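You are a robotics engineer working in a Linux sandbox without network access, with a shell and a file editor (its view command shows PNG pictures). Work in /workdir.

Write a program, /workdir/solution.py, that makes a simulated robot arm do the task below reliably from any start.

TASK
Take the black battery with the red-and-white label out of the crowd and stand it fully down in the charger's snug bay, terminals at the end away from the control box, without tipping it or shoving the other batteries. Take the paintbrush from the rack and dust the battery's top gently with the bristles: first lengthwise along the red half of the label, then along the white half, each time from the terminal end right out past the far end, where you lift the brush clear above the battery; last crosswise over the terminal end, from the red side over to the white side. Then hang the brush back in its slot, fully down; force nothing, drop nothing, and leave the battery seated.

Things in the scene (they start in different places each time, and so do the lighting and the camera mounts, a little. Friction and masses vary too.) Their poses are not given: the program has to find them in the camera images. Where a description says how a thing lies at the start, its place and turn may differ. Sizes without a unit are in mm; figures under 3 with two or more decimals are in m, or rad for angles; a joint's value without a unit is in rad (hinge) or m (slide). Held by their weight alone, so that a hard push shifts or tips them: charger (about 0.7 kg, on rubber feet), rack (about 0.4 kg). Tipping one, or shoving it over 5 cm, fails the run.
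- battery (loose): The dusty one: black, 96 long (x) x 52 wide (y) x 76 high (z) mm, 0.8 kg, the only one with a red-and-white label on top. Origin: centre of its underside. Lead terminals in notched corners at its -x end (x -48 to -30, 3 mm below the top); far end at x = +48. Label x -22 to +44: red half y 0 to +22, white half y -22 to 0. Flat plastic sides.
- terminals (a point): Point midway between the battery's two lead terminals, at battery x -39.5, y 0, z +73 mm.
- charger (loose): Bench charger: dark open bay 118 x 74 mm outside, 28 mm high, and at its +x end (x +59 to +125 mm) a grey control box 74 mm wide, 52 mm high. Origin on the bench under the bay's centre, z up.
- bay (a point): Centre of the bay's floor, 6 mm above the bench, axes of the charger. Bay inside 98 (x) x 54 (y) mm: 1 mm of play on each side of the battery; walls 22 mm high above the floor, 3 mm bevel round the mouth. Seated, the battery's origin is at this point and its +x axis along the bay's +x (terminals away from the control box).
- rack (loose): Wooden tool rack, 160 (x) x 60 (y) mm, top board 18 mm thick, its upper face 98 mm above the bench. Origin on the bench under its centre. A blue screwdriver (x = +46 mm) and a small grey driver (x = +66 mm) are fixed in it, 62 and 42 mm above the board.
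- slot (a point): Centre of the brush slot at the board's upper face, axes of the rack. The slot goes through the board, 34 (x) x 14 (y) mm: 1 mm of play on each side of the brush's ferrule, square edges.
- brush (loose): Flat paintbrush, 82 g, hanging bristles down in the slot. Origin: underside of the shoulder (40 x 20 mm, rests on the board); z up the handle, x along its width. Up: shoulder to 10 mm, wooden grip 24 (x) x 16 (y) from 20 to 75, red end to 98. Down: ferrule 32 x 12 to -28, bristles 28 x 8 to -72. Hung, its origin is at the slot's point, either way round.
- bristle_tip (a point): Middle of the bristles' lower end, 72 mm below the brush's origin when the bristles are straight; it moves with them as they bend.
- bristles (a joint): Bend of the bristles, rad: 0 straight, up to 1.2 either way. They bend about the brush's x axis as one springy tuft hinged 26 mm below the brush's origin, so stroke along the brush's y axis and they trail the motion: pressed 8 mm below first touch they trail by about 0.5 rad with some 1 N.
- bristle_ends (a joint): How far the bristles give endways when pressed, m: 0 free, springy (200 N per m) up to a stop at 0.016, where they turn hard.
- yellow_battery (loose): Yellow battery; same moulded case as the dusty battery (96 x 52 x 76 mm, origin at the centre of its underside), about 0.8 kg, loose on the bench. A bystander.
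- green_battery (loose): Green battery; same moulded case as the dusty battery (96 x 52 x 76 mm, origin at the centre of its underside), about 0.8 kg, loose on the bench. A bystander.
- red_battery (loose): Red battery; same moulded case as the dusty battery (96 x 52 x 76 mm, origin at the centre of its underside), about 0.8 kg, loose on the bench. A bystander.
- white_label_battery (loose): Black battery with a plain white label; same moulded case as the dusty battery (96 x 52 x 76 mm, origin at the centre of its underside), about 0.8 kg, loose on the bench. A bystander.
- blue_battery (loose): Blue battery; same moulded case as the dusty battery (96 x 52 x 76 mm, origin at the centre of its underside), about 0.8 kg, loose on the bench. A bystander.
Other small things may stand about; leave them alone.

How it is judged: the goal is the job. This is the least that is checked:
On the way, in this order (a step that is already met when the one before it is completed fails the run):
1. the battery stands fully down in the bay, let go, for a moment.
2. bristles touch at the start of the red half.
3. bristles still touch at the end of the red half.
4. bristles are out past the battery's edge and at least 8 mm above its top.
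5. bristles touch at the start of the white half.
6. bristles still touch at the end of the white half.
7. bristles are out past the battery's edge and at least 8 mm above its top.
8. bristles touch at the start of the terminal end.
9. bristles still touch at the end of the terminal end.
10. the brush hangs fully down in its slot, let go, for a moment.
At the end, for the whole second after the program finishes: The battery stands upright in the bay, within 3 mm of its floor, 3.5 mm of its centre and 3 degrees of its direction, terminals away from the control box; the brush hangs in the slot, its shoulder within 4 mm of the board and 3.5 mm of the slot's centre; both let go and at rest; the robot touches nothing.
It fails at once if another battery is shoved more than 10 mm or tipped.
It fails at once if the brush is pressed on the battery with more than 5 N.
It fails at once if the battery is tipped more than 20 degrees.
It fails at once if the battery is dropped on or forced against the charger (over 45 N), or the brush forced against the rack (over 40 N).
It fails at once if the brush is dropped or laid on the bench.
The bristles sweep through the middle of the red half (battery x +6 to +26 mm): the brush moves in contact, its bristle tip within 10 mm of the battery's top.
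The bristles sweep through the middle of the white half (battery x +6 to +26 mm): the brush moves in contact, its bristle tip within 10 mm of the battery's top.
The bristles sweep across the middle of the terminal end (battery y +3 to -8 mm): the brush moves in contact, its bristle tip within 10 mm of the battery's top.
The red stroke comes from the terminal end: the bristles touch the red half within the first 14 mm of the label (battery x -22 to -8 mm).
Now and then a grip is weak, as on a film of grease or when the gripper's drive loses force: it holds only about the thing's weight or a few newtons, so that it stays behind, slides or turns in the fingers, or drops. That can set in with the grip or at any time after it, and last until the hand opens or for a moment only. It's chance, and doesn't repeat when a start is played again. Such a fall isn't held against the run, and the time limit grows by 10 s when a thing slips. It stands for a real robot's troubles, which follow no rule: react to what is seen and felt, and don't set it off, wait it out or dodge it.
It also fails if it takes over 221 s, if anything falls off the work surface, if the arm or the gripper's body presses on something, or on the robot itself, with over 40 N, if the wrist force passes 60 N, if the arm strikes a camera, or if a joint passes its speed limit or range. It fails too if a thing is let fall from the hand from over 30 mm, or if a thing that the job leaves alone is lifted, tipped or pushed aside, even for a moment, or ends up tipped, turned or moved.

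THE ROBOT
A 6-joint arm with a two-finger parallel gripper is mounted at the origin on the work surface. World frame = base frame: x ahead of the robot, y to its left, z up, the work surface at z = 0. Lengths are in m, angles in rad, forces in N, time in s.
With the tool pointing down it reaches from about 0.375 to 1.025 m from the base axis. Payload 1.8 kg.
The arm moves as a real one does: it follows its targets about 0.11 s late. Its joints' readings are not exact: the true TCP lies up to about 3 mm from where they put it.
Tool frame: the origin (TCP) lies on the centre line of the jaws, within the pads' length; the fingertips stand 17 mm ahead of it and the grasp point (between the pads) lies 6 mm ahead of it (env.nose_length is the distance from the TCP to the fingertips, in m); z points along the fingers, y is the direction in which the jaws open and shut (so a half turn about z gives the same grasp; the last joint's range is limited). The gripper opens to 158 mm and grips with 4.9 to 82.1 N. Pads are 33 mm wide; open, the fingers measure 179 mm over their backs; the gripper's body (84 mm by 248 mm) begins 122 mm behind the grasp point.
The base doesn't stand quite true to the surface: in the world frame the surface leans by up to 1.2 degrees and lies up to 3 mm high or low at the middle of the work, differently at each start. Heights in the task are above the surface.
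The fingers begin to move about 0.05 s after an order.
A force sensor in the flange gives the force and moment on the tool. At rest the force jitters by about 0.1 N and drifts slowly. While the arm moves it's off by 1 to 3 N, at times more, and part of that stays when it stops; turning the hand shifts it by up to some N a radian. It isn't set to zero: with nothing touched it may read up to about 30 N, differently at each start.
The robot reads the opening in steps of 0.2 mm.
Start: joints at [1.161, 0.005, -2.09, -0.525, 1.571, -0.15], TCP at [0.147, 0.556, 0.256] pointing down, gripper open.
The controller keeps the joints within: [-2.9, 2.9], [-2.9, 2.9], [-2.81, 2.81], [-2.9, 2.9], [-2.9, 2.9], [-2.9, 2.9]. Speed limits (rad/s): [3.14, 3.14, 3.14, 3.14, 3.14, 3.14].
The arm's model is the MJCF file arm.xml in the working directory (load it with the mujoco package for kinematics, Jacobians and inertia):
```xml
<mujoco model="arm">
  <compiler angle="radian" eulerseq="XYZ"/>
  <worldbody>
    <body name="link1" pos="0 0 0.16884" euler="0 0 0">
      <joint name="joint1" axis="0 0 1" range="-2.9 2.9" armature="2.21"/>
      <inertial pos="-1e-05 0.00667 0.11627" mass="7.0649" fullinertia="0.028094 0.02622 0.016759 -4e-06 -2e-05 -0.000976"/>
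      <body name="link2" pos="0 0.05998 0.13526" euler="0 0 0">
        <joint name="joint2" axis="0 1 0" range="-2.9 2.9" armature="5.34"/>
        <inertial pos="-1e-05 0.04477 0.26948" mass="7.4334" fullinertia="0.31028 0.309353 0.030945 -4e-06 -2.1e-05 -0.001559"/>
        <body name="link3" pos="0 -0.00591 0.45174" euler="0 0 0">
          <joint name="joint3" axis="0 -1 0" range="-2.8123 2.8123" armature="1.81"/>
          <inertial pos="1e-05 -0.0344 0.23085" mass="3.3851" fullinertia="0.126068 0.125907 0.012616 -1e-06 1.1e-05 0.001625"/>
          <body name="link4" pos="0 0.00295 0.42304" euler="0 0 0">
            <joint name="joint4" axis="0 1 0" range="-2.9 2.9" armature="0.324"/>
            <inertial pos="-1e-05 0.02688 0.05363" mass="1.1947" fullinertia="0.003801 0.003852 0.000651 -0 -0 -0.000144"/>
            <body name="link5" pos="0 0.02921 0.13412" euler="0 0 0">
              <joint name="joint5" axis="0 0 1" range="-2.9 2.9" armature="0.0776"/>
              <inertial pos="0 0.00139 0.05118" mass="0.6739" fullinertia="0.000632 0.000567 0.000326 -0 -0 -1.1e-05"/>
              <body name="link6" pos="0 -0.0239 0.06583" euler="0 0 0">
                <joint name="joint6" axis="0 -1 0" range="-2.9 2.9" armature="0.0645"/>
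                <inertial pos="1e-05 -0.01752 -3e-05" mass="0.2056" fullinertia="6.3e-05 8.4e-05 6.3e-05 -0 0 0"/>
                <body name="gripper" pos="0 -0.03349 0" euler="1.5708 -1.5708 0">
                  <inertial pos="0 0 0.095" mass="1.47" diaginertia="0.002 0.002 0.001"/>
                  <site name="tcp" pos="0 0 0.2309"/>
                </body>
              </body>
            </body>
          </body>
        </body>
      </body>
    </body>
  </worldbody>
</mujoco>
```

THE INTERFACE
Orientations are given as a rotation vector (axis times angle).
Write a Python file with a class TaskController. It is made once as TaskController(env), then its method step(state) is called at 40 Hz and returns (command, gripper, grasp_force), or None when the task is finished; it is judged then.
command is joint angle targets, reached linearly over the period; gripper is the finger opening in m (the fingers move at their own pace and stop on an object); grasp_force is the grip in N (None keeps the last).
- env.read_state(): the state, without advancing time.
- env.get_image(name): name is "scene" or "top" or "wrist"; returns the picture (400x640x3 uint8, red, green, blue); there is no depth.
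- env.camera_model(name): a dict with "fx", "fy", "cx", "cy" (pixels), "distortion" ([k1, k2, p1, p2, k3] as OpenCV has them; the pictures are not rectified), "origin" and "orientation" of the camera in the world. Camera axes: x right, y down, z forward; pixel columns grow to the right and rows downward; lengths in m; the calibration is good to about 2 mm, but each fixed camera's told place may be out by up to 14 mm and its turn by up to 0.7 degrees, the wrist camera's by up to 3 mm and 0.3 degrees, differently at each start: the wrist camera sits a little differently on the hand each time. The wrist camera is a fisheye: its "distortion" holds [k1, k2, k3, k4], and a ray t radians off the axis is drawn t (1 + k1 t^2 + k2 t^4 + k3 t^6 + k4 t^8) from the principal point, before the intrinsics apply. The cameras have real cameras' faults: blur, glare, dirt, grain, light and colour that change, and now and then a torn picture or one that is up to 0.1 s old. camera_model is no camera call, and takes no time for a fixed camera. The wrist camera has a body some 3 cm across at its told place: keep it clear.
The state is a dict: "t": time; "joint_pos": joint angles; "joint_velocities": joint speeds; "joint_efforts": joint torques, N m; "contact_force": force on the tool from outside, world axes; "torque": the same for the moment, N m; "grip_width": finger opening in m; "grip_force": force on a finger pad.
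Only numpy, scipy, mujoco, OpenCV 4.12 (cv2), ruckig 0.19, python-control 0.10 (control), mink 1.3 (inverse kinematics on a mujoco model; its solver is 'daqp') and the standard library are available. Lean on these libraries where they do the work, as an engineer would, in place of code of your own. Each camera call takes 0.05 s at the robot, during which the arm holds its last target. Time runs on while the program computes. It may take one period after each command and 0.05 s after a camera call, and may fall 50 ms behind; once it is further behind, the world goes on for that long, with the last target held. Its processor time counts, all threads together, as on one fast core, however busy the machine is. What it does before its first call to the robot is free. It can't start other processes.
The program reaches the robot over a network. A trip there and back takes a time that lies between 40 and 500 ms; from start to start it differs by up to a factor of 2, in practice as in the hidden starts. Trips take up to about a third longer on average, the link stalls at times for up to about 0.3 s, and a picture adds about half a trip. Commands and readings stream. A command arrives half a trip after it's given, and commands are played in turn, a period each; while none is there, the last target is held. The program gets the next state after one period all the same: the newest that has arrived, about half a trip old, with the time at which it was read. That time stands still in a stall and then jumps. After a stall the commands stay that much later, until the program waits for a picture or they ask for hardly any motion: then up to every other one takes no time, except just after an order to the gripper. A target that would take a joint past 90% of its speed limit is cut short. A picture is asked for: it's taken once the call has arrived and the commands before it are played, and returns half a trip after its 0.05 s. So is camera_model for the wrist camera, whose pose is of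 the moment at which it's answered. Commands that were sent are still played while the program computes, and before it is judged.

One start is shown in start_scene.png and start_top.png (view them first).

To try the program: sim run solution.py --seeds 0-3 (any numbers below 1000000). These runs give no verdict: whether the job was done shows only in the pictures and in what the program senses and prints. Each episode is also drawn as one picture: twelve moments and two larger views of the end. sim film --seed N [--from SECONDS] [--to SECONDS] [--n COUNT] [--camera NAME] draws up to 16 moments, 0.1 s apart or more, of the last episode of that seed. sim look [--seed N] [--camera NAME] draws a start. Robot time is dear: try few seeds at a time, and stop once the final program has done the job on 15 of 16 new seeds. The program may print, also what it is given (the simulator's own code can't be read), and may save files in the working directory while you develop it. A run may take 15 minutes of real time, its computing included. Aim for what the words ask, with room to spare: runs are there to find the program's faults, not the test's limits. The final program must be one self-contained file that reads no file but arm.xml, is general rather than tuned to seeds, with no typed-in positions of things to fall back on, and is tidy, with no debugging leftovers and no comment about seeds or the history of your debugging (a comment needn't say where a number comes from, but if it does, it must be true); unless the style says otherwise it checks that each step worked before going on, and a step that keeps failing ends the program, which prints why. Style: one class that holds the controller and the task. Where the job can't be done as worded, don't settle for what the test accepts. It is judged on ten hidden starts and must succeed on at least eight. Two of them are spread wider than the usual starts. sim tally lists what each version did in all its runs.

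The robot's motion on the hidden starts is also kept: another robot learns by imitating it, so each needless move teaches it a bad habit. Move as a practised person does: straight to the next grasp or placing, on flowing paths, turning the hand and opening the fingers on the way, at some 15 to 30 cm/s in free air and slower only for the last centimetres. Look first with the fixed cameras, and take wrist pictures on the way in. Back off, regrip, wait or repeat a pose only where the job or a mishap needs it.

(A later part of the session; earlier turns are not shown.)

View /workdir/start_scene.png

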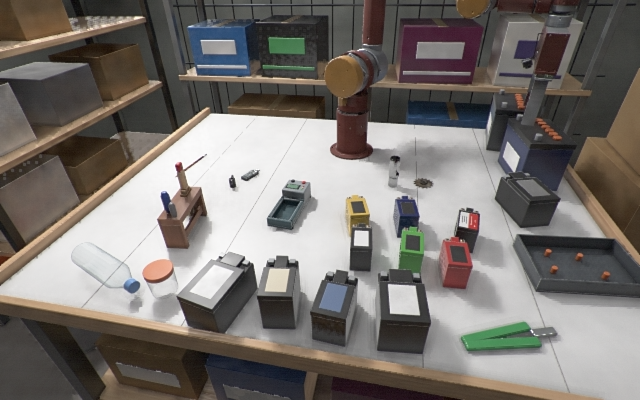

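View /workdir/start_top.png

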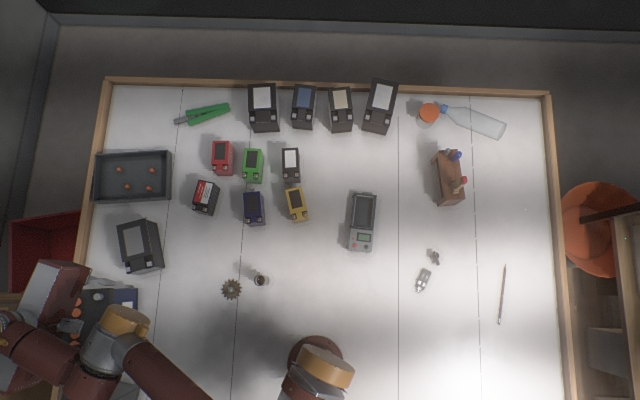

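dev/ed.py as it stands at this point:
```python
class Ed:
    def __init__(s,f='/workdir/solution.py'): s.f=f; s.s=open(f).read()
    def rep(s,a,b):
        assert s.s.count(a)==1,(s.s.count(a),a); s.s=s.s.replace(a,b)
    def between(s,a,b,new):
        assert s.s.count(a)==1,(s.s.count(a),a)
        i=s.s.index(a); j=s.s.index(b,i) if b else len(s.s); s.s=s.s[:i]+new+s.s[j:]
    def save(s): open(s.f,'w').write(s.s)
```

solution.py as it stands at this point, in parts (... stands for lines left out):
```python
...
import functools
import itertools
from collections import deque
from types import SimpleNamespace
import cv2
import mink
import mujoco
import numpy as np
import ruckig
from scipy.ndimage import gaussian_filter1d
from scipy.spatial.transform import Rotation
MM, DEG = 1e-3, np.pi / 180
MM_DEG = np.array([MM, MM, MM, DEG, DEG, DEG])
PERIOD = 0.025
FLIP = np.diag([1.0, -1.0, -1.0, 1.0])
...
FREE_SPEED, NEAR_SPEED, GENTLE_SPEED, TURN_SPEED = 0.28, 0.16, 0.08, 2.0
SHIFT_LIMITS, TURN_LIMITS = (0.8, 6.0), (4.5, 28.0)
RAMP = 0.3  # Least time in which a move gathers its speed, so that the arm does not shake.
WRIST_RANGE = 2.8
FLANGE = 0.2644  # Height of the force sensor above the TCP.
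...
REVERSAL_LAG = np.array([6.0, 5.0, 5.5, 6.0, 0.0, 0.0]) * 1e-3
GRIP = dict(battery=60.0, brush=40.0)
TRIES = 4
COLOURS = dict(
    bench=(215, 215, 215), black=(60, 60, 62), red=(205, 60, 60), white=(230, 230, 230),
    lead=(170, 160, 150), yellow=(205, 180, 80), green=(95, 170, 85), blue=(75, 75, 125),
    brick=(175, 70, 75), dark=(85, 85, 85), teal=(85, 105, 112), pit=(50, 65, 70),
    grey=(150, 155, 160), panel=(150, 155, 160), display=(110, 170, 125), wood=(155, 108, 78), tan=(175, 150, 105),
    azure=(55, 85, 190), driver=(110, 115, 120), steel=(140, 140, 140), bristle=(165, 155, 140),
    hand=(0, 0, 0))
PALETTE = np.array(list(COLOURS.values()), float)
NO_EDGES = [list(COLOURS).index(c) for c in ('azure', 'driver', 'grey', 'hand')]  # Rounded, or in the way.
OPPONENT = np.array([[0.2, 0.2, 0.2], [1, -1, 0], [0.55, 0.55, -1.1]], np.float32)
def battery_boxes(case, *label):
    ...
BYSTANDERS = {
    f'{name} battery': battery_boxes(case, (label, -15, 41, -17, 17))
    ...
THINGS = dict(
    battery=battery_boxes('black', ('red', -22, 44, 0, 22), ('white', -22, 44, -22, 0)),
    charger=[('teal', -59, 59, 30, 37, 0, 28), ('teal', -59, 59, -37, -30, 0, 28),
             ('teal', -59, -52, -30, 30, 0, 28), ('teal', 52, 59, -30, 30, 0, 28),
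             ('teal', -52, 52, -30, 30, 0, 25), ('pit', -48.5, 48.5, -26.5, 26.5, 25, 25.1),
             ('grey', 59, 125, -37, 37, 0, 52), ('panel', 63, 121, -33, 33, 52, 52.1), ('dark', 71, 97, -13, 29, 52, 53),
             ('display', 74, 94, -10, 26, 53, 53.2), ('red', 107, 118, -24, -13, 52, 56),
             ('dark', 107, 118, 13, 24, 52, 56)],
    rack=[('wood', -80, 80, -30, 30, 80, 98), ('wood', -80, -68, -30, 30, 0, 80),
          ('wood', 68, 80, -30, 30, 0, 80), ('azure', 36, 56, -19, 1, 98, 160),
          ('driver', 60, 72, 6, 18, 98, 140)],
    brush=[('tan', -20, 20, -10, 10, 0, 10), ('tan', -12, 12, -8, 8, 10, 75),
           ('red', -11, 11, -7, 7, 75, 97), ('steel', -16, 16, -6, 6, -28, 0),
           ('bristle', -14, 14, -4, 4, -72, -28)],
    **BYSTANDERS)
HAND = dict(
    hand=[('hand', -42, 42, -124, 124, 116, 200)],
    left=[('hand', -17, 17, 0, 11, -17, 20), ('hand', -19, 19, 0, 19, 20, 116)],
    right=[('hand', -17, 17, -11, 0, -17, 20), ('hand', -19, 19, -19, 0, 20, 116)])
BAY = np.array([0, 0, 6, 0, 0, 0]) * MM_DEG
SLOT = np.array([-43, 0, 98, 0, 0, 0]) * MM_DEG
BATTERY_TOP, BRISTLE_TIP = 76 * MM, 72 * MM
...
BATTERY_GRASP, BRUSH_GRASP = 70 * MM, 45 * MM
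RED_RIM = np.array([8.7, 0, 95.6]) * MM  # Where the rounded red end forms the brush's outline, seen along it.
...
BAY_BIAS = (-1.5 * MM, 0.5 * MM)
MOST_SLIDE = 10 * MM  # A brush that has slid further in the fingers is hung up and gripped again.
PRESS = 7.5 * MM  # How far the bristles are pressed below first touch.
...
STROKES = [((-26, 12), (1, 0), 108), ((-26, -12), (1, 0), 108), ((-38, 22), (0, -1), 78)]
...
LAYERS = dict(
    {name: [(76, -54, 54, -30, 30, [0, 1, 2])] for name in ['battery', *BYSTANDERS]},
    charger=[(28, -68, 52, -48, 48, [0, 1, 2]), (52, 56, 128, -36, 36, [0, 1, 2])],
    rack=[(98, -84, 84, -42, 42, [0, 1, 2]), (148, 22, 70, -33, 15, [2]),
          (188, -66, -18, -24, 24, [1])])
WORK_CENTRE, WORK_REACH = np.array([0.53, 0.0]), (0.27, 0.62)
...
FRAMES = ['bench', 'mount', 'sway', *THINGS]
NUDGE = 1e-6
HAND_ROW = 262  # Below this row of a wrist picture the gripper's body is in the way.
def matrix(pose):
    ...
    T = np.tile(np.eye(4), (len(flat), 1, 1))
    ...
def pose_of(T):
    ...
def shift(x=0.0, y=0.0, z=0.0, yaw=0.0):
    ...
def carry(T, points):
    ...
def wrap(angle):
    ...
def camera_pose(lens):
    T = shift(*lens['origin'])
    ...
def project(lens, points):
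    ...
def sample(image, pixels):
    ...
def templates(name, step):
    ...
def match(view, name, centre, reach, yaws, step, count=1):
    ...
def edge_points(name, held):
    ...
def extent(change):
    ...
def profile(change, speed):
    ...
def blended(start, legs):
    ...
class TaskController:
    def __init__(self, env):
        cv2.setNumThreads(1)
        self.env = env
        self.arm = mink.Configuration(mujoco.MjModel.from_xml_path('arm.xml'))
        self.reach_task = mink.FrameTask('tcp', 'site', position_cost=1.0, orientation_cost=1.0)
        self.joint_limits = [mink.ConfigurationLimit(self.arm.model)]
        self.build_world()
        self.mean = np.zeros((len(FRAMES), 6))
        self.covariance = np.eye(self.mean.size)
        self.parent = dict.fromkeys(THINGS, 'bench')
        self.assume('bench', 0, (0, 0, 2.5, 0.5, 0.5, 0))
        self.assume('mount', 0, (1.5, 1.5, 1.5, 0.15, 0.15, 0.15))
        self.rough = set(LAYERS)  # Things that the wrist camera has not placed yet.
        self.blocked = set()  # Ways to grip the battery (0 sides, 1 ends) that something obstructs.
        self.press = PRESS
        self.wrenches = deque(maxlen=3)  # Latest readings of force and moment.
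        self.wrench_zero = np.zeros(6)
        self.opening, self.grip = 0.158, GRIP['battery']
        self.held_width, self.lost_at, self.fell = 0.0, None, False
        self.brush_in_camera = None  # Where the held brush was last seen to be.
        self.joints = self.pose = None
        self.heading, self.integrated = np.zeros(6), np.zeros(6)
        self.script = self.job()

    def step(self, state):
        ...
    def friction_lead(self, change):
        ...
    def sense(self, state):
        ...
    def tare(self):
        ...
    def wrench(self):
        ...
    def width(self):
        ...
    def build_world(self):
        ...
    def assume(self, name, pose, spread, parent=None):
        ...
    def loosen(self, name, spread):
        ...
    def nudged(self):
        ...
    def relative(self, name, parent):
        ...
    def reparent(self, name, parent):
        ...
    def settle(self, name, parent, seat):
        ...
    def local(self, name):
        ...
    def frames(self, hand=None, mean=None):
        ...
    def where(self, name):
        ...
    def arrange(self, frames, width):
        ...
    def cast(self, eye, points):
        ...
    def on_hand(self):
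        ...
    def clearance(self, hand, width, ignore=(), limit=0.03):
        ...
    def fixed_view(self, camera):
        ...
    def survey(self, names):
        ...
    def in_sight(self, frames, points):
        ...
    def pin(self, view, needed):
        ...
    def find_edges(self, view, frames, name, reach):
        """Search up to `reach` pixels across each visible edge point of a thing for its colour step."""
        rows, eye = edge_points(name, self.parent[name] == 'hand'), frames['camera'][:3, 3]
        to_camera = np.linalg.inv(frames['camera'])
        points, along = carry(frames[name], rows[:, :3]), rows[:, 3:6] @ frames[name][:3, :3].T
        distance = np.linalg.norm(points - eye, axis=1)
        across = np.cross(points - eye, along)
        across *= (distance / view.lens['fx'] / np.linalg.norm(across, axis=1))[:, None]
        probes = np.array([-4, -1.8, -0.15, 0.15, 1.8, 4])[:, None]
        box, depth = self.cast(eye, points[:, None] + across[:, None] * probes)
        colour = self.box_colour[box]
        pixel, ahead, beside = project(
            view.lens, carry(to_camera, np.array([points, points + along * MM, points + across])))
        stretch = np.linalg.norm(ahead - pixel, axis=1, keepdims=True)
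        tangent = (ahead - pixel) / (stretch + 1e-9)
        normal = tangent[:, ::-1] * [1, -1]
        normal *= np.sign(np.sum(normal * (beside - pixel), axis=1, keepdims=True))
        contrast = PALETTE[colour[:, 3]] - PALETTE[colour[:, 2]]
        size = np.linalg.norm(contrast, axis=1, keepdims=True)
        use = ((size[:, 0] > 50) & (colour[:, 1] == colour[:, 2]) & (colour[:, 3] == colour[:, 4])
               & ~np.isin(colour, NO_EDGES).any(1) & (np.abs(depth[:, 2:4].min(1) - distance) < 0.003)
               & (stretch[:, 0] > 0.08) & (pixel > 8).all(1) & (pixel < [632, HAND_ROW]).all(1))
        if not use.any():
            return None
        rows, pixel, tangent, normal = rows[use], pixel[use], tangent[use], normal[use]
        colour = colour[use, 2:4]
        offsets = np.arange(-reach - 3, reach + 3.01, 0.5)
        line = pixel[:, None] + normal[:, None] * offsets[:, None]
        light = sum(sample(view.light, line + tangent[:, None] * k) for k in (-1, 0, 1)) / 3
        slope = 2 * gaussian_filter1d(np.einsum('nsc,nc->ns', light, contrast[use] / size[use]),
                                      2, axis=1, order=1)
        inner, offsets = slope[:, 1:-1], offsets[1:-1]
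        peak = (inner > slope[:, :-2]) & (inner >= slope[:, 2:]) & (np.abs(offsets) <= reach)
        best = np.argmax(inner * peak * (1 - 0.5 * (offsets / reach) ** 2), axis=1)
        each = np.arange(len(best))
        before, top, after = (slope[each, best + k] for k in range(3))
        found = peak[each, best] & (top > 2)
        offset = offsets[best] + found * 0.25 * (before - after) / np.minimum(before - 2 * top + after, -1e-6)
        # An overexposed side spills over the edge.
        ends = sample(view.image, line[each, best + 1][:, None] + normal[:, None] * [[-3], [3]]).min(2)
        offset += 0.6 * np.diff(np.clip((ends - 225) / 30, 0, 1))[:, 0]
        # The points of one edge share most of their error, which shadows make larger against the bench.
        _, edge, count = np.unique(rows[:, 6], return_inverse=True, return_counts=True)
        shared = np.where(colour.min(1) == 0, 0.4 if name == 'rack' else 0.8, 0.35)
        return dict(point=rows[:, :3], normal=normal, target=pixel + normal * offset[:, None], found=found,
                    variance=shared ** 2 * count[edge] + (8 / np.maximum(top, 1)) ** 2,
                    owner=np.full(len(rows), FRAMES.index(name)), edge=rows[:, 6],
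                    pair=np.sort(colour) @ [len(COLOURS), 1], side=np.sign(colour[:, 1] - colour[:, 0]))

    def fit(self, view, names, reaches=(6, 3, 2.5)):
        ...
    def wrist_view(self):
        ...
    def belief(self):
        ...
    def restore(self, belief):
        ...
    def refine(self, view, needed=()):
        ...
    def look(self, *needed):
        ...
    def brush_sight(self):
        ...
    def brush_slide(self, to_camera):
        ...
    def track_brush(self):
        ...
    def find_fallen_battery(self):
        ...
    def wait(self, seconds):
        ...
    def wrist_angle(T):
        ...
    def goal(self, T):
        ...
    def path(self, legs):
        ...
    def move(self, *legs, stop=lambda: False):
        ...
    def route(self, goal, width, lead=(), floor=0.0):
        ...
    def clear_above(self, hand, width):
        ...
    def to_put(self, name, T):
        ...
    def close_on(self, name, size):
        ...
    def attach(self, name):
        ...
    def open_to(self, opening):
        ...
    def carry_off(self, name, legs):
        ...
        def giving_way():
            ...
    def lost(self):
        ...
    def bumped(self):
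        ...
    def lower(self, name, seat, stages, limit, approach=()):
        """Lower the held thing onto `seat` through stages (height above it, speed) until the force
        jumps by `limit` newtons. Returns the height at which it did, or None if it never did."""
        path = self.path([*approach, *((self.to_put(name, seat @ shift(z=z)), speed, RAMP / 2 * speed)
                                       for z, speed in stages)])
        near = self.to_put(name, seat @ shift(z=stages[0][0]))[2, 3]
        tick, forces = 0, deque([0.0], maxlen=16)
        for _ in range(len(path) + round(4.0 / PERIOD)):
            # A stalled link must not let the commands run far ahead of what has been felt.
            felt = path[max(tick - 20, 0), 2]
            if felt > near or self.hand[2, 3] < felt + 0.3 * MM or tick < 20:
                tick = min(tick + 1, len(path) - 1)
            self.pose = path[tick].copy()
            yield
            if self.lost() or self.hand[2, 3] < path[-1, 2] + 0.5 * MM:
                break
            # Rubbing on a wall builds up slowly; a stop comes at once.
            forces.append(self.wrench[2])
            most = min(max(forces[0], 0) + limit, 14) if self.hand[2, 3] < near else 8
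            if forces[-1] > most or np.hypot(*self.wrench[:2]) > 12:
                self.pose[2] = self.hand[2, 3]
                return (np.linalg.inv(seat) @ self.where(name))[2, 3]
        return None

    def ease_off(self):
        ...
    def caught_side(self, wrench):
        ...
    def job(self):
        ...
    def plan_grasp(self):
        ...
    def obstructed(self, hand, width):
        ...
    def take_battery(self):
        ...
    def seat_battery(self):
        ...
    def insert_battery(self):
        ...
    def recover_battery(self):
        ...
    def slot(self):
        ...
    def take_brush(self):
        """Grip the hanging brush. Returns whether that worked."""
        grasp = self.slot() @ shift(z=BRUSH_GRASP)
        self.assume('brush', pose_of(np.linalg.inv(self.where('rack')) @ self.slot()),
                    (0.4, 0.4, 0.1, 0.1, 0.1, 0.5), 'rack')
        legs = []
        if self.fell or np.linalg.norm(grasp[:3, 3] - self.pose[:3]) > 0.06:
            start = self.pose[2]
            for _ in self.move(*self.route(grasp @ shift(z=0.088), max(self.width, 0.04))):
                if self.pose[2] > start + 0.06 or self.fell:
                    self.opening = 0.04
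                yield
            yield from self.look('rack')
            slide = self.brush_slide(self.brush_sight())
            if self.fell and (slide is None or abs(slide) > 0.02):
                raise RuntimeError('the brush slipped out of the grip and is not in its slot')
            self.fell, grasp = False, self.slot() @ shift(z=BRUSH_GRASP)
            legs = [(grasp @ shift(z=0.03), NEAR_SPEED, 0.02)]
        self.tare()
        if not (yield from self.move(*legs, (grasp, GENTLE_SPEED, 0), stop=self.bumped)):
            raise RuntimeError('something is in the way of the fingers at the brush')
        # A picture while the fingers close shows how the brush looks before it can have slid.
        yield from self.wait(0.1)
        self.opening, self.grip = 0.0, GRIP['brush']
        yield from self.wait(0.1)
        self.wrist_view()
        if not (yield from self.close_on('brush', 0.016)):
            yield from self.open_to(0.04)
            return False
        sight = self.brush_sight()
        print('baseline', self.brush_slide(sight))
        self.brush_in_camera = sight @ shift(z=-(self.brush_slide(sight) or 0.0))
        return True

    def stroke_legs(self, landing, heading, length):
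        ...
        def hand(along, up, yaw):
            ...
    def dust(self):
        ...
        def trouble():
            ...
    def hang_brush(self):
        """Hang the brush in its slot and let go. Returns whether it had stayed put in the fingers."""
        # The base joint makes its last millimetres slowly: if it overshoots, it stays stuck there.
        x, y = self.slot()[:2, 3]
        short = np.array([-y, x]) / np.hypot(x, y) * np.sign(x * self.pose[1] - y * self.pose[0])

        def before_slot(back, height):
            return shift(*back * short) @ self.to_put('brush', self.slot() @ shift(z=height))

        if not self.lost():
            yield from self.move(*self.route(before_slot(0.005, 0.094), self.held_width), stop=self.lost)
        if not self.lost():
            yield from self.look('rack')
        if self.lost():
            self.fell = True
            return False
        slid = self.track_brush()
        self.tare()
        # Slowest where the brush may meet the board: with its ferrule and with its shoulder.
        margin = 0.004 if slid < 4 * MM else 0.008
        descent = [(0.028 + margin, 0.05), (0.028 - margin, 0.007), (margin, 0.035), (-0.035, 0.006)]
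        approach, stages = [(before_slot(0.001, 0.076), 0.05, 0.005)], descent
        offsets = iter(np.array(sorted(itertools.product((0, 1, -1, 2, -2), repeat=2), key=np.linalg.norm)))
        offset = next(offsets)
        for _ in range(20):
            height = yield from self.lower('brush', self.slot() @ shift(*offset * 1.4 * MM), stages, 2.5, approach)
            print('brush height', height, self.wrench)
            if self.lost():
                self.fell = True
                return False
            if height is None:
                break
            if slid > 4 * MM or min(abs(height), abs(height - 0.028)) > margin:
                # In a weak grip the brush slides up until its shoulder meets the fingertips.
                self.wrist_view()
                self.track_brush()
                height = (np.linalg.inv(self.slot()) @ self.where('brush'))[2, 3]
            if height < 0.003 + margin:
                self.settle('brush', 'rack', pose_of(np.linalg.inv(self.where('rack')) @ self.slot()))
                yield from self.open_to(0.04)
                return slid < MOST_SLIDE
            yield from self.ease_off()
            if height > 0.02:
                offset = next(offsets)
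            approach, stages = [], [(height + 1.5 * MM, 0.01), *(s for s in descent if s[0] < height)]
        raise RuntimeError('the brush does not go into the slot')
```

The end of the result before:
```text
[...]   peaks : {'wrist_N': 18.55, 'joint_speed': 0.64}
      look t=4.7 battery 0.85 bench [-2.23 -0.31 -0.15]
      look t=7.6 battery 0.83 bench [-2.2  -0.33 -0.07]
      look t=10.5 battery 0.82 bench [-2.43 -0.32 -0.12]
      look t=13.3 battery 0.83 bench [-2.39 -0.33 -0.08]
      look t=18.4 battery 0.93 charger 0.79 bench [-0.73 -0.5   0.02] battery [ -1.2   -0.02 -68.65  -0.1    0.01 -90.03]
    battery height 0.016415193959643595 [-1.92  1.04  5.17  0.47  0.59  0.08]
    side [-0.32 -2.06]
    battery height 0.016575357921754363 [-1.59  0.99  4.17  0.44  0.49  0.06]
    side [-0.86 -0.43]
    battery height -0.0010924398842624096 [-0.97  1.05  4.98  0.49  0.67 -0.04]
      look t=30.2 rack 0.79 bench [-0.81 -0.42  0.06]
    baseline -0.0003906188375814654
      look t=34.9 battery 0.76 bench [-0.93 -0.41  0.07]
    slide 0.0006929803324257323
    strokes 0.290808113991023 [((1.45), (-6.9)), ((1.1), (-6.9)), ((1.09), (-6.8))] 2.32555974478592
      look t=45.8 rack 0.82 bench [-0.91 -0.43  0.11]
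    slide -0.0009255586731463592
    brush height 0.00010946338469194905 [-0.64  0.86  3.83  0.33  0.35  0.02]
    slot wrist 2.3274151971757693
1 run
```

```bash
cd /workdir && cat > dev/e.py <<'E'
from ed import Ed
import re
e=Ed()
e.rep("if self.lost() or self.hand[2, 3] < path[-1, 2] + 0.5 * MM:","if self.lost() or (tick == len(path) - 1 and self.hand[2, 3] < path[-1, 2] + 0.5 * MM):")
e.rep("""        self.held_width, self.lost_at, self.fell = 0.0, None, False
""","""        self.held_width = 0.0
        self.lost_at = None  # Where the hand was when the held thing left the fingers.
        self.fell = False  # Whether the brush may have left its slot unseen.
""")
e.rep("            raise RuntimeError('something is in the way of the fingers at the brush')\n","            self.fell = True\n            return False\n")
e.rep("'the brush slipped out of the grip and is not in its slot'","'the brush is neither in the hand nor in its slot'")
e.s=e.s.replace('self.fell','self.brush_in_doubt').replace("# Whether the brush may have left its slot unseen.","# After a mishap it must be seen in its slot again.")
e.s=re.sub(r"\n *print\('[^\n]*","",e.s)
e.rep("self.joints = self.pose = None\n","self.joints = self.pose = None  # As commanded.\n        self.state = self.hand = self.view = None  # As last read.\n        self.wrist_lens = self.told_mount = None\n")
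e.rep("owner=np.full(len(rows), FRAMES.index(name)), edge=rows[:, 6],","owner=np.full(len(rows), FRAMES.index(name)),")
e.save()
E
cd dev; python e.py; cd ..; grep -n "print(" solution.py; awk 'length>110{print FILENAME":"FNR": "length": "$0}' solution.py; python -m pyflakes solution.py 2>&1 | head; sed -n '/---- motion/,$p' solution.py
```

```text
305:            print(f'Stopped: {reason}')
solution.py:43: 115:     grey=(150, 155, 160), panel=(150, 155, 160), display=(110, 170, 125), wood=(155, 108, 78), tan=(175, 150, 105),
solution.py:68: 121:              ('grey', 59, 125, -37, 37, 0, 52), ('panel', 63, 121, -33, 33, 52, 52.1), ('dark', 71, 97, -13, 29, 52, 53),
solution.py:486: 119:                 self.assume(name, (x, y, 0, 0, 0, yaw), (8, 8, 3 if name in BYSTANDERS else 0.4, 0.1, 0.1, 3), 'bench')
solution.py:592: 111:                 edges.update(miss=miss[0], jacobian=by_entry @ (T[1:] - T[0]).reshape(size, 12).T / NUDGE ** 2)
solution.py:635: 118:             fits = [(quality['battery'] + 0.1 * (self.local('battery')[2] > height - 4 * MM), quality, self.belief())]
solution.py:944: 113:             tips = itertools.product(np.linspace(-17, 17, 9), side * (width / MM / 2 + np.array([5, 10])), [-17])
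solution.py:946: 115:             shade = sample(grey, project(self.wrist_lens, carry(np.linalg.inv(frames['camera']), points))[None])[0]
solution.py:985: 114:             hover = self.clear_above(above @ shift(x=-0.06 if self.held_width > 0.07 else -0.09), self.held_width)
solution.py:986: 111:             yield from self.carry_off('battery', self.route(hover, self.held_width, floor=above[2, 3] - 0.005))
solution.py:999: 114:         seat = shift(*BAY_BIAS[0] * self.hand[:3, 0]) @ self.where('charger') @ matrix(BAY) @ shift(x=BAY_BIAS[1])
solution.py:1021: 114:         x, y, *_, yaw = pose_of(np.linalg.inv(self.where('bench')) @ self.lost_at @ matrix(self.local('battery')))
solution.py:1080: 113:             return self.to_put('brush', self.where('battery') @ shift(x, y, BATTERY_TOP + BRISTLE_TIP + up, yaw))
solution.py:1085: 117:                 (hand(length, -self.press, yaw), GENTLE_SPEED, 0.005), (hand(length, 0.024, yaw), NEAR_SPEED, 0.008)]
solution.py:1091: 114:         yield from self.carry_off('brush', self.route(self.stroke_legs(*STROKES[0])[0][0], self.held_width, draw))
solution.py:1110: 127:         zones = [(np.abs(x - 0.02) < 0.035) & (y > 0), (np.abs(x - 0.02) < 0.035) & (y < 0), (x < -0.03) & (np.abs(y) < 0.022)]
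solution.py:1141: 115:             height = yield from self.lower('brush', self.slot() @ shift(*offset * 1.4 * MM), stages, 2.5, approach)
    # ---------------------------------------------------------------- motion

    def wait(self, seconds):
        for _ in range(round(seconds / PERIOD)):
            yield

    @staticmethod
    def wrist_angle(T):
        """Angle of the last joint with the hand upright at T."""
        base = np.arctan2(T[1, 3], T[0, 3]) - np.arcsin(0.0623 / np.hypot(T[0, 3], T[1, 3]))
        return wrap(base - np.arctan2(T[1, 0], T[0, 0]))

    def goal(self, T):
        """Pose of a hand transform, with the yaw wound so that the last joint stays in range."""
        pose = pose_of(T)
        direction = np.arctan2(pose[1], pose[0]) - self.wrist_angle(T)
        pose[5] = direction + wrap(pose[5] - direction)
        return pose

    def path(self, legs):
        """Poses along legs (hand transform, speed, blend)."""
        return blended(self.pose, [(self.goal(T), speed, blend) for T, speed, blend in legs])

    def move(self, *legs, stop=lambda: False):
        """Flow through the legs. Returns False if `stop` cut the move short."""
        path = self.path(legs)
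        for tick, self.pose in enumerate(path):
            yield
            if stop():
                speed = extent(path[tick] - path[max(tick - 1, 0)]) / PERIOD
                for at in tick + np.cumsum(np.linspace(1, 0, int(speed / 1.2 / PERIOD) + 2)[1:-1]):
                    self.pose = np.array([np.interp(at, np.arange(len(path)), axis) for axis in path.T])
                    yield
                return False
        return True

    def route(self, goal, width, lead=(), floor=0.0):
        """Legs up, across and down to a hand transform, as low and as rounded as the scene allows.

        `lead` holds legs that go first; the hand stays above `floor` while it crosses.
        """
        a, b = self.goal(lead[-1][0]) if lead else self.pose.copy(), self.goal(goal)
        ends, lowest = np.array([a, b]), max(a[2], b[2], floor)
        for height, blend in itertools.product(lowest + np.arange(6) * 0.025, (0.12, 0.06, 0.025, 0.005)):
            a[2] = b[2] = height
            legs = [*lead, (matrix(a), FREE_SPEED, blend), (matrix(b), FREE_SPEED, blend),
                    (goal, FREE_SPEED, 0)]
            path = self.path(legs)[::3]
            aside = extent((path[:, None] - ends) * [1, 1, 0, 1, 1, 1]).min(1)
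            if lead:
                aside[path[:, 2] < ends[0, 2]] = 0
            if (path[aside > 4 * MM, 2] > floor - 0.015).all() and all(
                    self.clearance(T, width, limit=0.012) >= 0.012 for T in matrix(path[aside > 2 * MM])):
                return legs
        raise RuntimeError('there is no free path')

    def clear_above(self, hand, width):
        """The hand transform, raised if need be until nothing is near."""
        while self.clearance(hand, width) < 0.015:
            hand = shift(z=0.01) @ hand
        return hand

    def to_put(self, name, T):
        """Hand transform that brings the held thing to T."""
        return T @ np.linalg.inv(matrix(self.local(name)))

    def close_on(self, name, size):
        """Grip a thing. Returns whether the fingers hold it."""
        self.opening, self.grip = 0.0, GRIP[name]
        widths = deque(maxlen=3)
        for _ in range(round(1.5 / PERIOD)):
            yield
            widths.append(self.width)
            if self.state['grip_force'] > 0.6 * self.grip and np.ptp(widths) < 0.5 * MM:
                break
        else:
            return False
        if abs(self.width - size) > 3 * MM:
            return False
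        self.held_width, self.lost_at = self.width, None
        self.attach(name)
        return True

    def attach(self, name):
        """The pads centre and square a thing: only its place along them and its turn between them stay."""
        self.reparent(name, 'hand')
        quarter = round(self.local(name)[5] / (np.pi / 2))
        squared = np.array([1, 4 if quarter % 2 else 3, 5])
        self.local(name)[squared] = 0, 0, quarter * np.pi / 2
        entries = 6 * FRAMES.index(name) + squared
        self.covariance[entries, :] = self.covariance[:, entries] = 0
        self.loosen(name, (0.3, 0.1, 0.6, 0.1, 0.1, 0.1))

    def open_to(self, opening):
        self.opening, self.held_width = opening, 0.0
        for _ in range(round(2.0 / PERIOD)):
            yield
            if self.width > opening - 4 * MM:
                return
        raise RuntimeError('the fingers do not open')

    def carry_off(self, name, legs):
        """Take the gripped thing along the legs. A grip felt to give way at lift-off is made again."""
        grasp, place, size = matrix(self.pose), self.where(name), self.held_width

        def giving_way():
            return self.state['grip_force'] < 0.75 * self.grip and self.pose[2] < grasp[2, 3] + 0.02

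        for _ in range(TRIES):
            if (yield from self.move(*legs, stop=lambda: self.lost() or giving_way())) or self.lost():
                return
            yield from self.lower(name, place, [(0.0, 0.01)], 3.5)
            if self.lost():
                return
            yield from self.open_to(size + 0.012)
            yield from self.move((grasp, GENTLE_SPEED, 0))
            if not (yield from self.close_on(name, size)):
                self.held_width, self.lost_at = size, grasp
                return
        raise RuntimeError(f'the grip on the {name} keeps giving way')

    def lost(self):
        return self.lost_at is not None

    def bumped(self):
        return self.wrench[2] > 8

    def lower(self, name, seat, stages, limit, approach=()):
        """Lower the held thing onto `seat` through stages (height above it, speed) until the force
        jumps by `limit` newtons. Returns the height at which it did, or None if it never did."""
        path = self.path([*approach, *((self.to_put(name, seat @ shift(z=z)), speed, RAMP / 2 * speed)
                                       for z, speed in stages)])
        near = self.to_put(name, seat @ shift(z=stages[0][0]))[2, 3]
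        tick, forces = 0, deque([0.0], maxlen=16)
        for _ in range(len(path) + round(4.0 / PERIOD)):
            # A stalled link must not let the commands run far ahead of what has been felt.
            felt = path[max(tick - 20, 0), 2]
            if felt > near or self.hand[2, 3] < felt + 0.3 * MM or tick < 20:
                tick = min(tick + 1, len(path) - 1)
            self.pose = path[tick].copy()
            yield
            if self.lost() or (tick == len(path) - 1 and self.hand[2, 3] < path[-1, 2] + 0.5 * MM):
                break
            # Rubbing on a wall builds up slowly; a stop comes at once.
            forces.append(self.wrench[2])
            most = min(max(forces[0], 0) + limit, 14) if self.hand[2, 3] < near else 8
            if forces[-1] > most or np.hypot(*self.wrench[:2]) > 12:
                self.pose[2] = self.hand[2, 3]
                return (np.linalg.inv(seat) @ self.where(name))[2, 3]
        return None

    def ease_off(self):
        """Take the load off a held thing that has caught on an edge. Returns the wrench it bore."""
        readings = [self.wrench]
        for _ in self.move((shift(z=2 * MM) @ matrix(self.pose), 0.02, 0)):
            yield
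            readings.append(self.wrench)
        for _ in self.wait(1.5):
            if self.wrench[2] < 1.5:
                break
            self.pose[2] += 3 * MM * PERIOD
            yield
            readings.append(self.wrench)
        readings = np.array(readings)
        return np.average(readings, axis=0, weights=np.maximum(readings[:, 2], 0.1) ** 2)

    def caught_side(self, wrench):
        """Where a wrench acts on the battery's underside, above 1 along an axis if near that rim."""
        battery = self.where('battery')
        lever = (self.hand @ shift(z=FLANGE))[:3, 3] - battery[:3, 3]
        force, moment = np.array([wrench[:3], wrench[3:] + np.cross(lever, wrench[:3])]) @ battery[:3, :3]
        if np.hypot(*force[:2]) > 0.8 * force[2]:
            return -force[:2] / np.hypot(*force[:2])  # A wall, which pushes away from itself.
        return np.linalg.lstsq(np.cross(np.eye(2, 3), force).T, moment)[0] / (0.034, 0.012)

    # ---------------------------------------------------------------- the task

    def job(self):
        self.wrist_lens = self.env.camera_model('wrist')
        self.sense(self.env.read_state())
        self.told_mount = np.linalg.inv(self.hand) @ camera_pose(self.wrist_lens)
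        self.assume('brush', SLOT, (0.5, 0.5, 0.1, 0.1, 0.1, 0.5), 'rack')
        for _ in range(TRIES):
            missing = [name for name in self.survey(list(LAYERS)) if name not in BYSTANDERS]
            if not missing:
                break
        else:
            raise RuntimeError(f'cannot find the {missing[0]}')
        for _ in range(TRIES):
            if (yield from self.take_battery()) and (yield from self.seat_battery()):
                break
        else:
            raise RuntimeError('the battery keeps slipping or cannot be gripped')
        for _ in range(TRIES):
            if (yield from self.take_brush()):
                dusted = yield from self.dust()
                if (yield from self.hang_brush()) and dusted:
                    break
        else:
            raise RuntimeError('the brush keeps slipping or does not reach the battery')
        yield from self.move((matrix(self.pose) @ shift(z=0.085), FREE_SPEED, 0))

    def plan_grasp(self):
        """Best way to grip the battery, as (quarter turns, size between the pads).

        The last joint cannot always follow a side grip through the turn from the crowd to the bay,
        and the gripper's body may then meet the brush, so a grip across the ends is preferred.
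        """
        options = []
        for quarter in range(4):
            size = (96 if quarter % 2 else 52) * MM
            grasp = shift(z=BATTERY_GRASP, yaw=quarter * np.pi / 2)
            pick, put = self.where('battery') @ grasp, self.where('charger') @ matrix(BAY) @ grasp
            room = min(self.clearance(pick, size + 0.014, ['battery']),
                       self.clearance(put, size + 0.014, ['battery', 'charger']))
            if max(abs(self.wrist_angle(pick)), abs(self.wrist_angle(put))) < WRIST_RANGE:
                cramped = max(0, 1 - room / 0.003) + (quarter % 2 in self.blocked)
                turn = abs(self.goal(pick)[5] - self.pose[5])
                options.append((20 * cramped + 4 * (quarter % 2 == 0) + turn, quarter, size))
        return min(options)[1:]

    def obstructed(self, hand, width):
        """Whether the last wrist picture shows something dark and unknown where the fingertips go."""
        frames = self.frames()
        self.arrange(frames, self.width)
        grey = self.view.image.mean(2)
        for side in (-1, 1):
            tips = itertools.product(np.linspace(-17, 17, 9), side * (width / MM / 2 + np.array([5, 10])), [-17])
            points = carry(hand, np.array(list(tips)) * MM)
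            shade = sample(grey, project(self.wrist_lens, carry(np.linalg.inv(frames['camera']), points))[None])[0]
            unknown = self.in_sight(frames, points) & (self.cast(frames['camera'][:3, 3], points)[0] < 0)
            if np.mean(unknown & (shade < 0.4 * np.percentile(grey[:HAND_ROW], 80))) > 0.25:
                return True
        return False

    def take_battery(self):
        """Grip the battery where it stands. Returns whether that worked."""
        plan = self.plan_grasp()
        for _ in range(TRIES):
            quarter, size = plan
            grasp = shift(z=BATTERY_GRASP, yaw=quarter * np.pi / 2)
            self.opening = size + 0.014
            hover = self.clear_above(shift(z=0.085) @ self.where('battery') @ grasp, self.opening)
            yield from self.move(*self.route(hover, self.opening))
            yield from self.look('battery')
            if self.obstructed(self.where('battery') @ grasp, self.opening):
                self.blocked.add(quarter % 2)
            plan = self.plan_grasp()
            if plan == (quarter, size):
                break
        self.tare()
        grasp = self.where('battery') @ grasp
        if self.clearance(grasp, self.opening, ['battery']) < -2 * MM:
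            raise RuntimeError('there is no room to grip the battery')
        if not (yield from self.move((grasp @ shift(z=0.04), NEAR_SPEED, 0.02), (grasp, GENTLE_SPEED, 0),
                                     stop=self.bumped)):
            self.blocked.add(quarter % 2)
            return False
        if (yield from self.close_on('battery', size)):
            return True
        yield from self.open_to(size + 0.014)
        return False

    def seat_battery(self):
        """Carry the battery to the bay and stand it there. Returns False if it must be taken again."""
        for _ in range(TRIES):
            # Stop short of the bay, so that the camera sees it past the battery.
            above = self.to_put('battery', self.where('charger') @ matrix(BAY) @ shift(z=0.1))
            hover = self.clear_above(above @ shift(x=-0.06 if self.held_width > 0.07 else -0.09), self.held_width)
            yield from self.carry_off('battery', self.route(hover, self.held_width, floor=above[2, 3] - 0.005))
            if not self.lost():
                yield from self.look('battery', 'charger')
            if not self.lost() and (yield from self.insert_battery()):
                self.settle('battery', 'charger', BAY)
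                yield from self.open_to(self.held_width + 0.012)
                return True
            if self.lost():
                return (yield from self.recover_battery())
        raise RuntimeError('the battery does not go down into the bay')

    def insert_battery(self):
        self.tare()
        seat = shift(*BAY_BIAS[0] * self.hand[:3, 0]) @ self.where('charger') @ matrix(BAY) @ shift(x=BAY_BIAS[1])
        # The last millimetres sideways are made slowly: a joint that overshoots stays stuck there.
        above = self.to_put('battery', seat @ shift(z=0.04)) @ shift(x=-0.005)
        approach = [*self.route(above, self.held_width)[:-1], (above, NEAR_SPEED, 0.02)]
        # Slowest where the battery may meet something: on the bevel and on the floor.
        stages = [(0.026, 0.03), (0.015, 0.006), (0.008, 0.012), (-0.008, 0.004)]
        for _ in range(6):
            height = yield from self.lower('battery', seat, stages, 3.5, approach)
            # Below the bevel, nothing but the floor can stop the battery.
            if height is None or height < 0.01:
                return height is not None
            # The higher on the bevel it caught, the further it must move from the side that pressed.
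            side = self.caught_side((yield from self.ease_off()))
            step = np.clip(height - 0.018, 1.0 * MM, 1.6 * MM)
            seat = seat @ shift(*-step * np.sign(side) * (np.abs(side) > min(1, 0.9 * np.abs(side).max())))
            approach = []
            stages = [(height + 1.5 * MM, 0.01), (height - 2 * MM, 0.005),
                      *(stage for stage in stages if stage[0] < height - 2 * MM)]
        return False

    def recover_battery(self):
        """Find the battery after it has slipped out. Returns whether it fell right into its seat."""
        x, y, *_, yaw = pose_of(np.linalg.inv(self.where('bench')) @ self.lost_at @ matrix(self.local('battery')))
        self.assume('battery', (x, y, 0, 0, 0, yaw), (30, 30, 1, 1, 1, 20), 'bench')
        self.opening, self.held_width = self.held_width + 0.014, 0.0
        hover = self.clear_above(shift(x, y, 0.19, self.pose[5]) @ shift(x=-0.06), self.opening)
        yield from self.move(*self.route(hover, self.opening))
        yield from self.wait(0.25)
        yield from self.find_fallen_battery()
        self.rough.add('charger')
        self.loosen('charger', (5, 5, 0, 0, 0, 3))
        self.refine(self.view)
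        error = np.abs(self.relative('battery', 'charger')[0] - BAY) / MM_DEG
        if (error < (2.5, 2.5, 4, 3, 3, 2.5)).all():
            self.assume('battery', BAY, (0.6, 0.6, 0.1, 0.1, 0.1, 0.5), 'charger')
            return True
        return False

    def slot(self):
        """The hung brush's frame, if possible the way round in which the camera looks along the rack."""
        slot = self.where('rack') @ matrix(SLOT)
        return slot if abs(self.wrist_angle(slot)) < WRIST_RANGE - 0.3 else slot @ shift(yaw=np.pi)

    def take_brush(self):
        """Grip the hanging brush. Returns whether that worked."""
        grasp = self.slot() @ shift(z=BRUSH_GRASP)
        self.assume('brush', pose_of(np.linalg.inv(self.where('rack')) @ self.slot()),
                    (0.4, 0.4, 0.1, 0.1, 0.1, 0.5), 'rack')
        legs = []
        if self.brush_in_doubt or np.linalg.norm(grasp[:3, 3] - self.pose[:3]) > 0.06:
            start = self.pose[2]
            for _ in self.move(*self.route(grasp @ shift(z=0.088), max(self.width, 0.04))):
                if self.pose[2] > start + 0.06 or self.brush_in_doubt:
                    self.opening = 0.04
                yield
            yield from self.look('rack')
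            slide = self.brush_slide(self.brush_sight())
            if self.brush_in_doubt and (slide is None or abs(slide) > 0.02):
                raise RuntimeError('the brush is neither in the hand nor in its slot')
            self.brush_in_doubt, grasp = False, self.slot() @ shift(z=BRUSH_GRASP)
            legs = [(grasp @ shift(z=0.03), NEAR_SPEED, 0.02)]
        self.tare()
        if not (yield from self.move(*legs, (grasp, GENTLE_SPEED, 0), stop=self.bumped)):
            self.brush_in_doubt = True
            return False
        # A picture while the fingers close shows how the brush looks before it can have slid.
        yield from self.wait(0.1)
        self.opening, self.grip = 0.0, GRIP['brush']
        yield from self.wait(0.1)
        self.wrist_view()
        if not (yield from self.close_on('brush', 0.016)):
            yield from self.open_to(0.04)
            return False
        sight = self.brush_sight()
        self.brush_in_camera = sight @ shift(z=-(self.brush_slide(sight) or 0.0))
        return True

    def stroke_legs(self, landing, heading, length):
        """Glide down onto the battery, sweep out past its edge, and lift clear."""
        def hand(along, up, yaw):
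            x, y = (np.array(landing) + along * np.array(heading)) * MM
            return self.to_put('brush', self.where('battery') @ shift(x, y, BATTERY_TOP + BRISTLE_TIP + up, yaw))

        across = np.arctan2(heading[1], heading[0]) + np.pi / 2
        yaw = min((across, across + np.pi), key=lambda yaw: abs(self.wrist_angle(hand(0, 0, yaw)) - 0.6))
        return [(hand(-26, 0.024, yaw), FREE_SPEED, 0.012), (hand(7, -self.press, yaw), GENTLE_SPEED, 0.012),
                (hand(length, -self.press, yaw), GENTLE_SPEED, 0.005), (hand(length, 0.024, yaw), NEAR_SPEED, 0.008)]

    def dust(self):
        """Draw the brush and make the strokes. Returns whether each was felt on the battery."""
        here = matrix(self.pose)
        draw = [(here @ shift(z=0.02), 0.05, 0.008), (here @ shift(z=0.088), NEAR_SPEED, 0.012)]
        yield from self.carry_off('brush', self.route(self.stroke_legs(*STROKES[0])[0][0], self.held_width, draw))
        if not self.lost():
            yield from self.look('battery')
        if self.lost() or self.track_brush() > MOST_SLIDE:
            return False
        self.tare()
        to_top = np.linalg.inv(self.where('battery') @ shift(z=BATTERY_TOP))
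        to_tip = matrix(self.local('brush')) @ shift(z=-BRISTLE_TIP)
        trace = []

        def trouble():
            trace.append([*(to_top @ self.hand @ to_tip)[:3, 3], self.wrench[2]])
            return self.lost() or (trace[-1][2] < 0.015 and trace[-1][3] > 4)

        legs = [leg for stroke in STROKES for leg in self.stroke_legs(*stroke)]
        if not (yield from self.move(*legs[:-1], stop=trouble)):
            return False
        x, y, z, force = np.transpose(trace)
        down, level = z < 0, np.median(force[z > 0.003])
        zones = [(np.abs(x - 0.02) < 0.035) & (y > 0), (np.abs(x - 0.02) < 0.035) & (y < 0), (x < -0.03) & (np.abs(y) < 0.022)]
        if all((down & zone).any() and force[down & zone].mean() > level + 0.2 for zone in zones):
            return True
        self.press = min(self.press + 2 * MM, 1.5 * PRESS)
        return False

    def hang_brush(self):
        """Hang the brush in its slot and let go. Returns whether it had stayed put in the fingers."""
        # The base joint makes its last millimetres slowly: if it overshoots, it stays stuck there.
        x, y = self.slot()[:2, 3]
        short = np.array([-y, x]) / np.hypot(x, y) * np.sign(x * self.pose[1] - y * self.pose[0])

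        def before_slot(back, height):
            return shift(*back * short) @ self.to_put('brush', self.slot() @ shift(z=height))

        if not self.lost():
            yield from self.move(*self.route(before_slot(0.005, 0.094), self.held_width), stop=self.lost)
        if not self.lost():
            yield from self.look('rack')
        if self.lost():
            self.brush_in_doubt = True
            return False
        slid = self.track_brush()
        self.tare()
        # Slowest where the brush may meet the board: with its ferrule and with its shoulder.
        margin = 0.004 if slid < 4 * MM else 0.008
        descent = [(0.028 + margin, 0.05), (0.028 - margin, 0.007), (margin, 0.035), (-0.035, 0.006)]
        approach, stages = [(before_slot(0.001, 0.076), 0.05, 0.005)], descent
        offsets = iter(np.array(sorted(itertools.product((0, 1, -1, 2, -2), repeat=2), key=np.linalg.norm)))
        offset = next(offsets)
        for _ in range(20):
            height = yield from self.lower('brush', self.slot() @ shift(*offset * 1.4 * MM), stages, 2.5, approach)
            if self.lost():
                self.brush_in_doubt = True
                return False
            if height is None:
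                break
            if slid > 4 * MM or min(abs(height), abs(height - 0.028)) > margin:
                # In a weak grip the brush slides up until its shoulder meets the fingertips.
                self.wrist_view()
                self.track_brush()
                height = (np.linalg.inv(self.slot()) @ self.where('brush'))[2, 3]
            if height < 0.003 + margin:
                self.settle('brush', 'rack', pose_of(np.linalg.inv(self.where('rack')) @ self.slot()))
                yield from self.open_to(0.04)
                return slid < MOST_SLIDE
            yield from self.ease_off()
            if height > 0.02:
                offset = next(offsets)
            approach, stages = [], [(height + 1.5 * MM, 0.01), *(s for s in descent if s[0] < height)]
        raise RuntimeError('the brush does not go into the slot')
```

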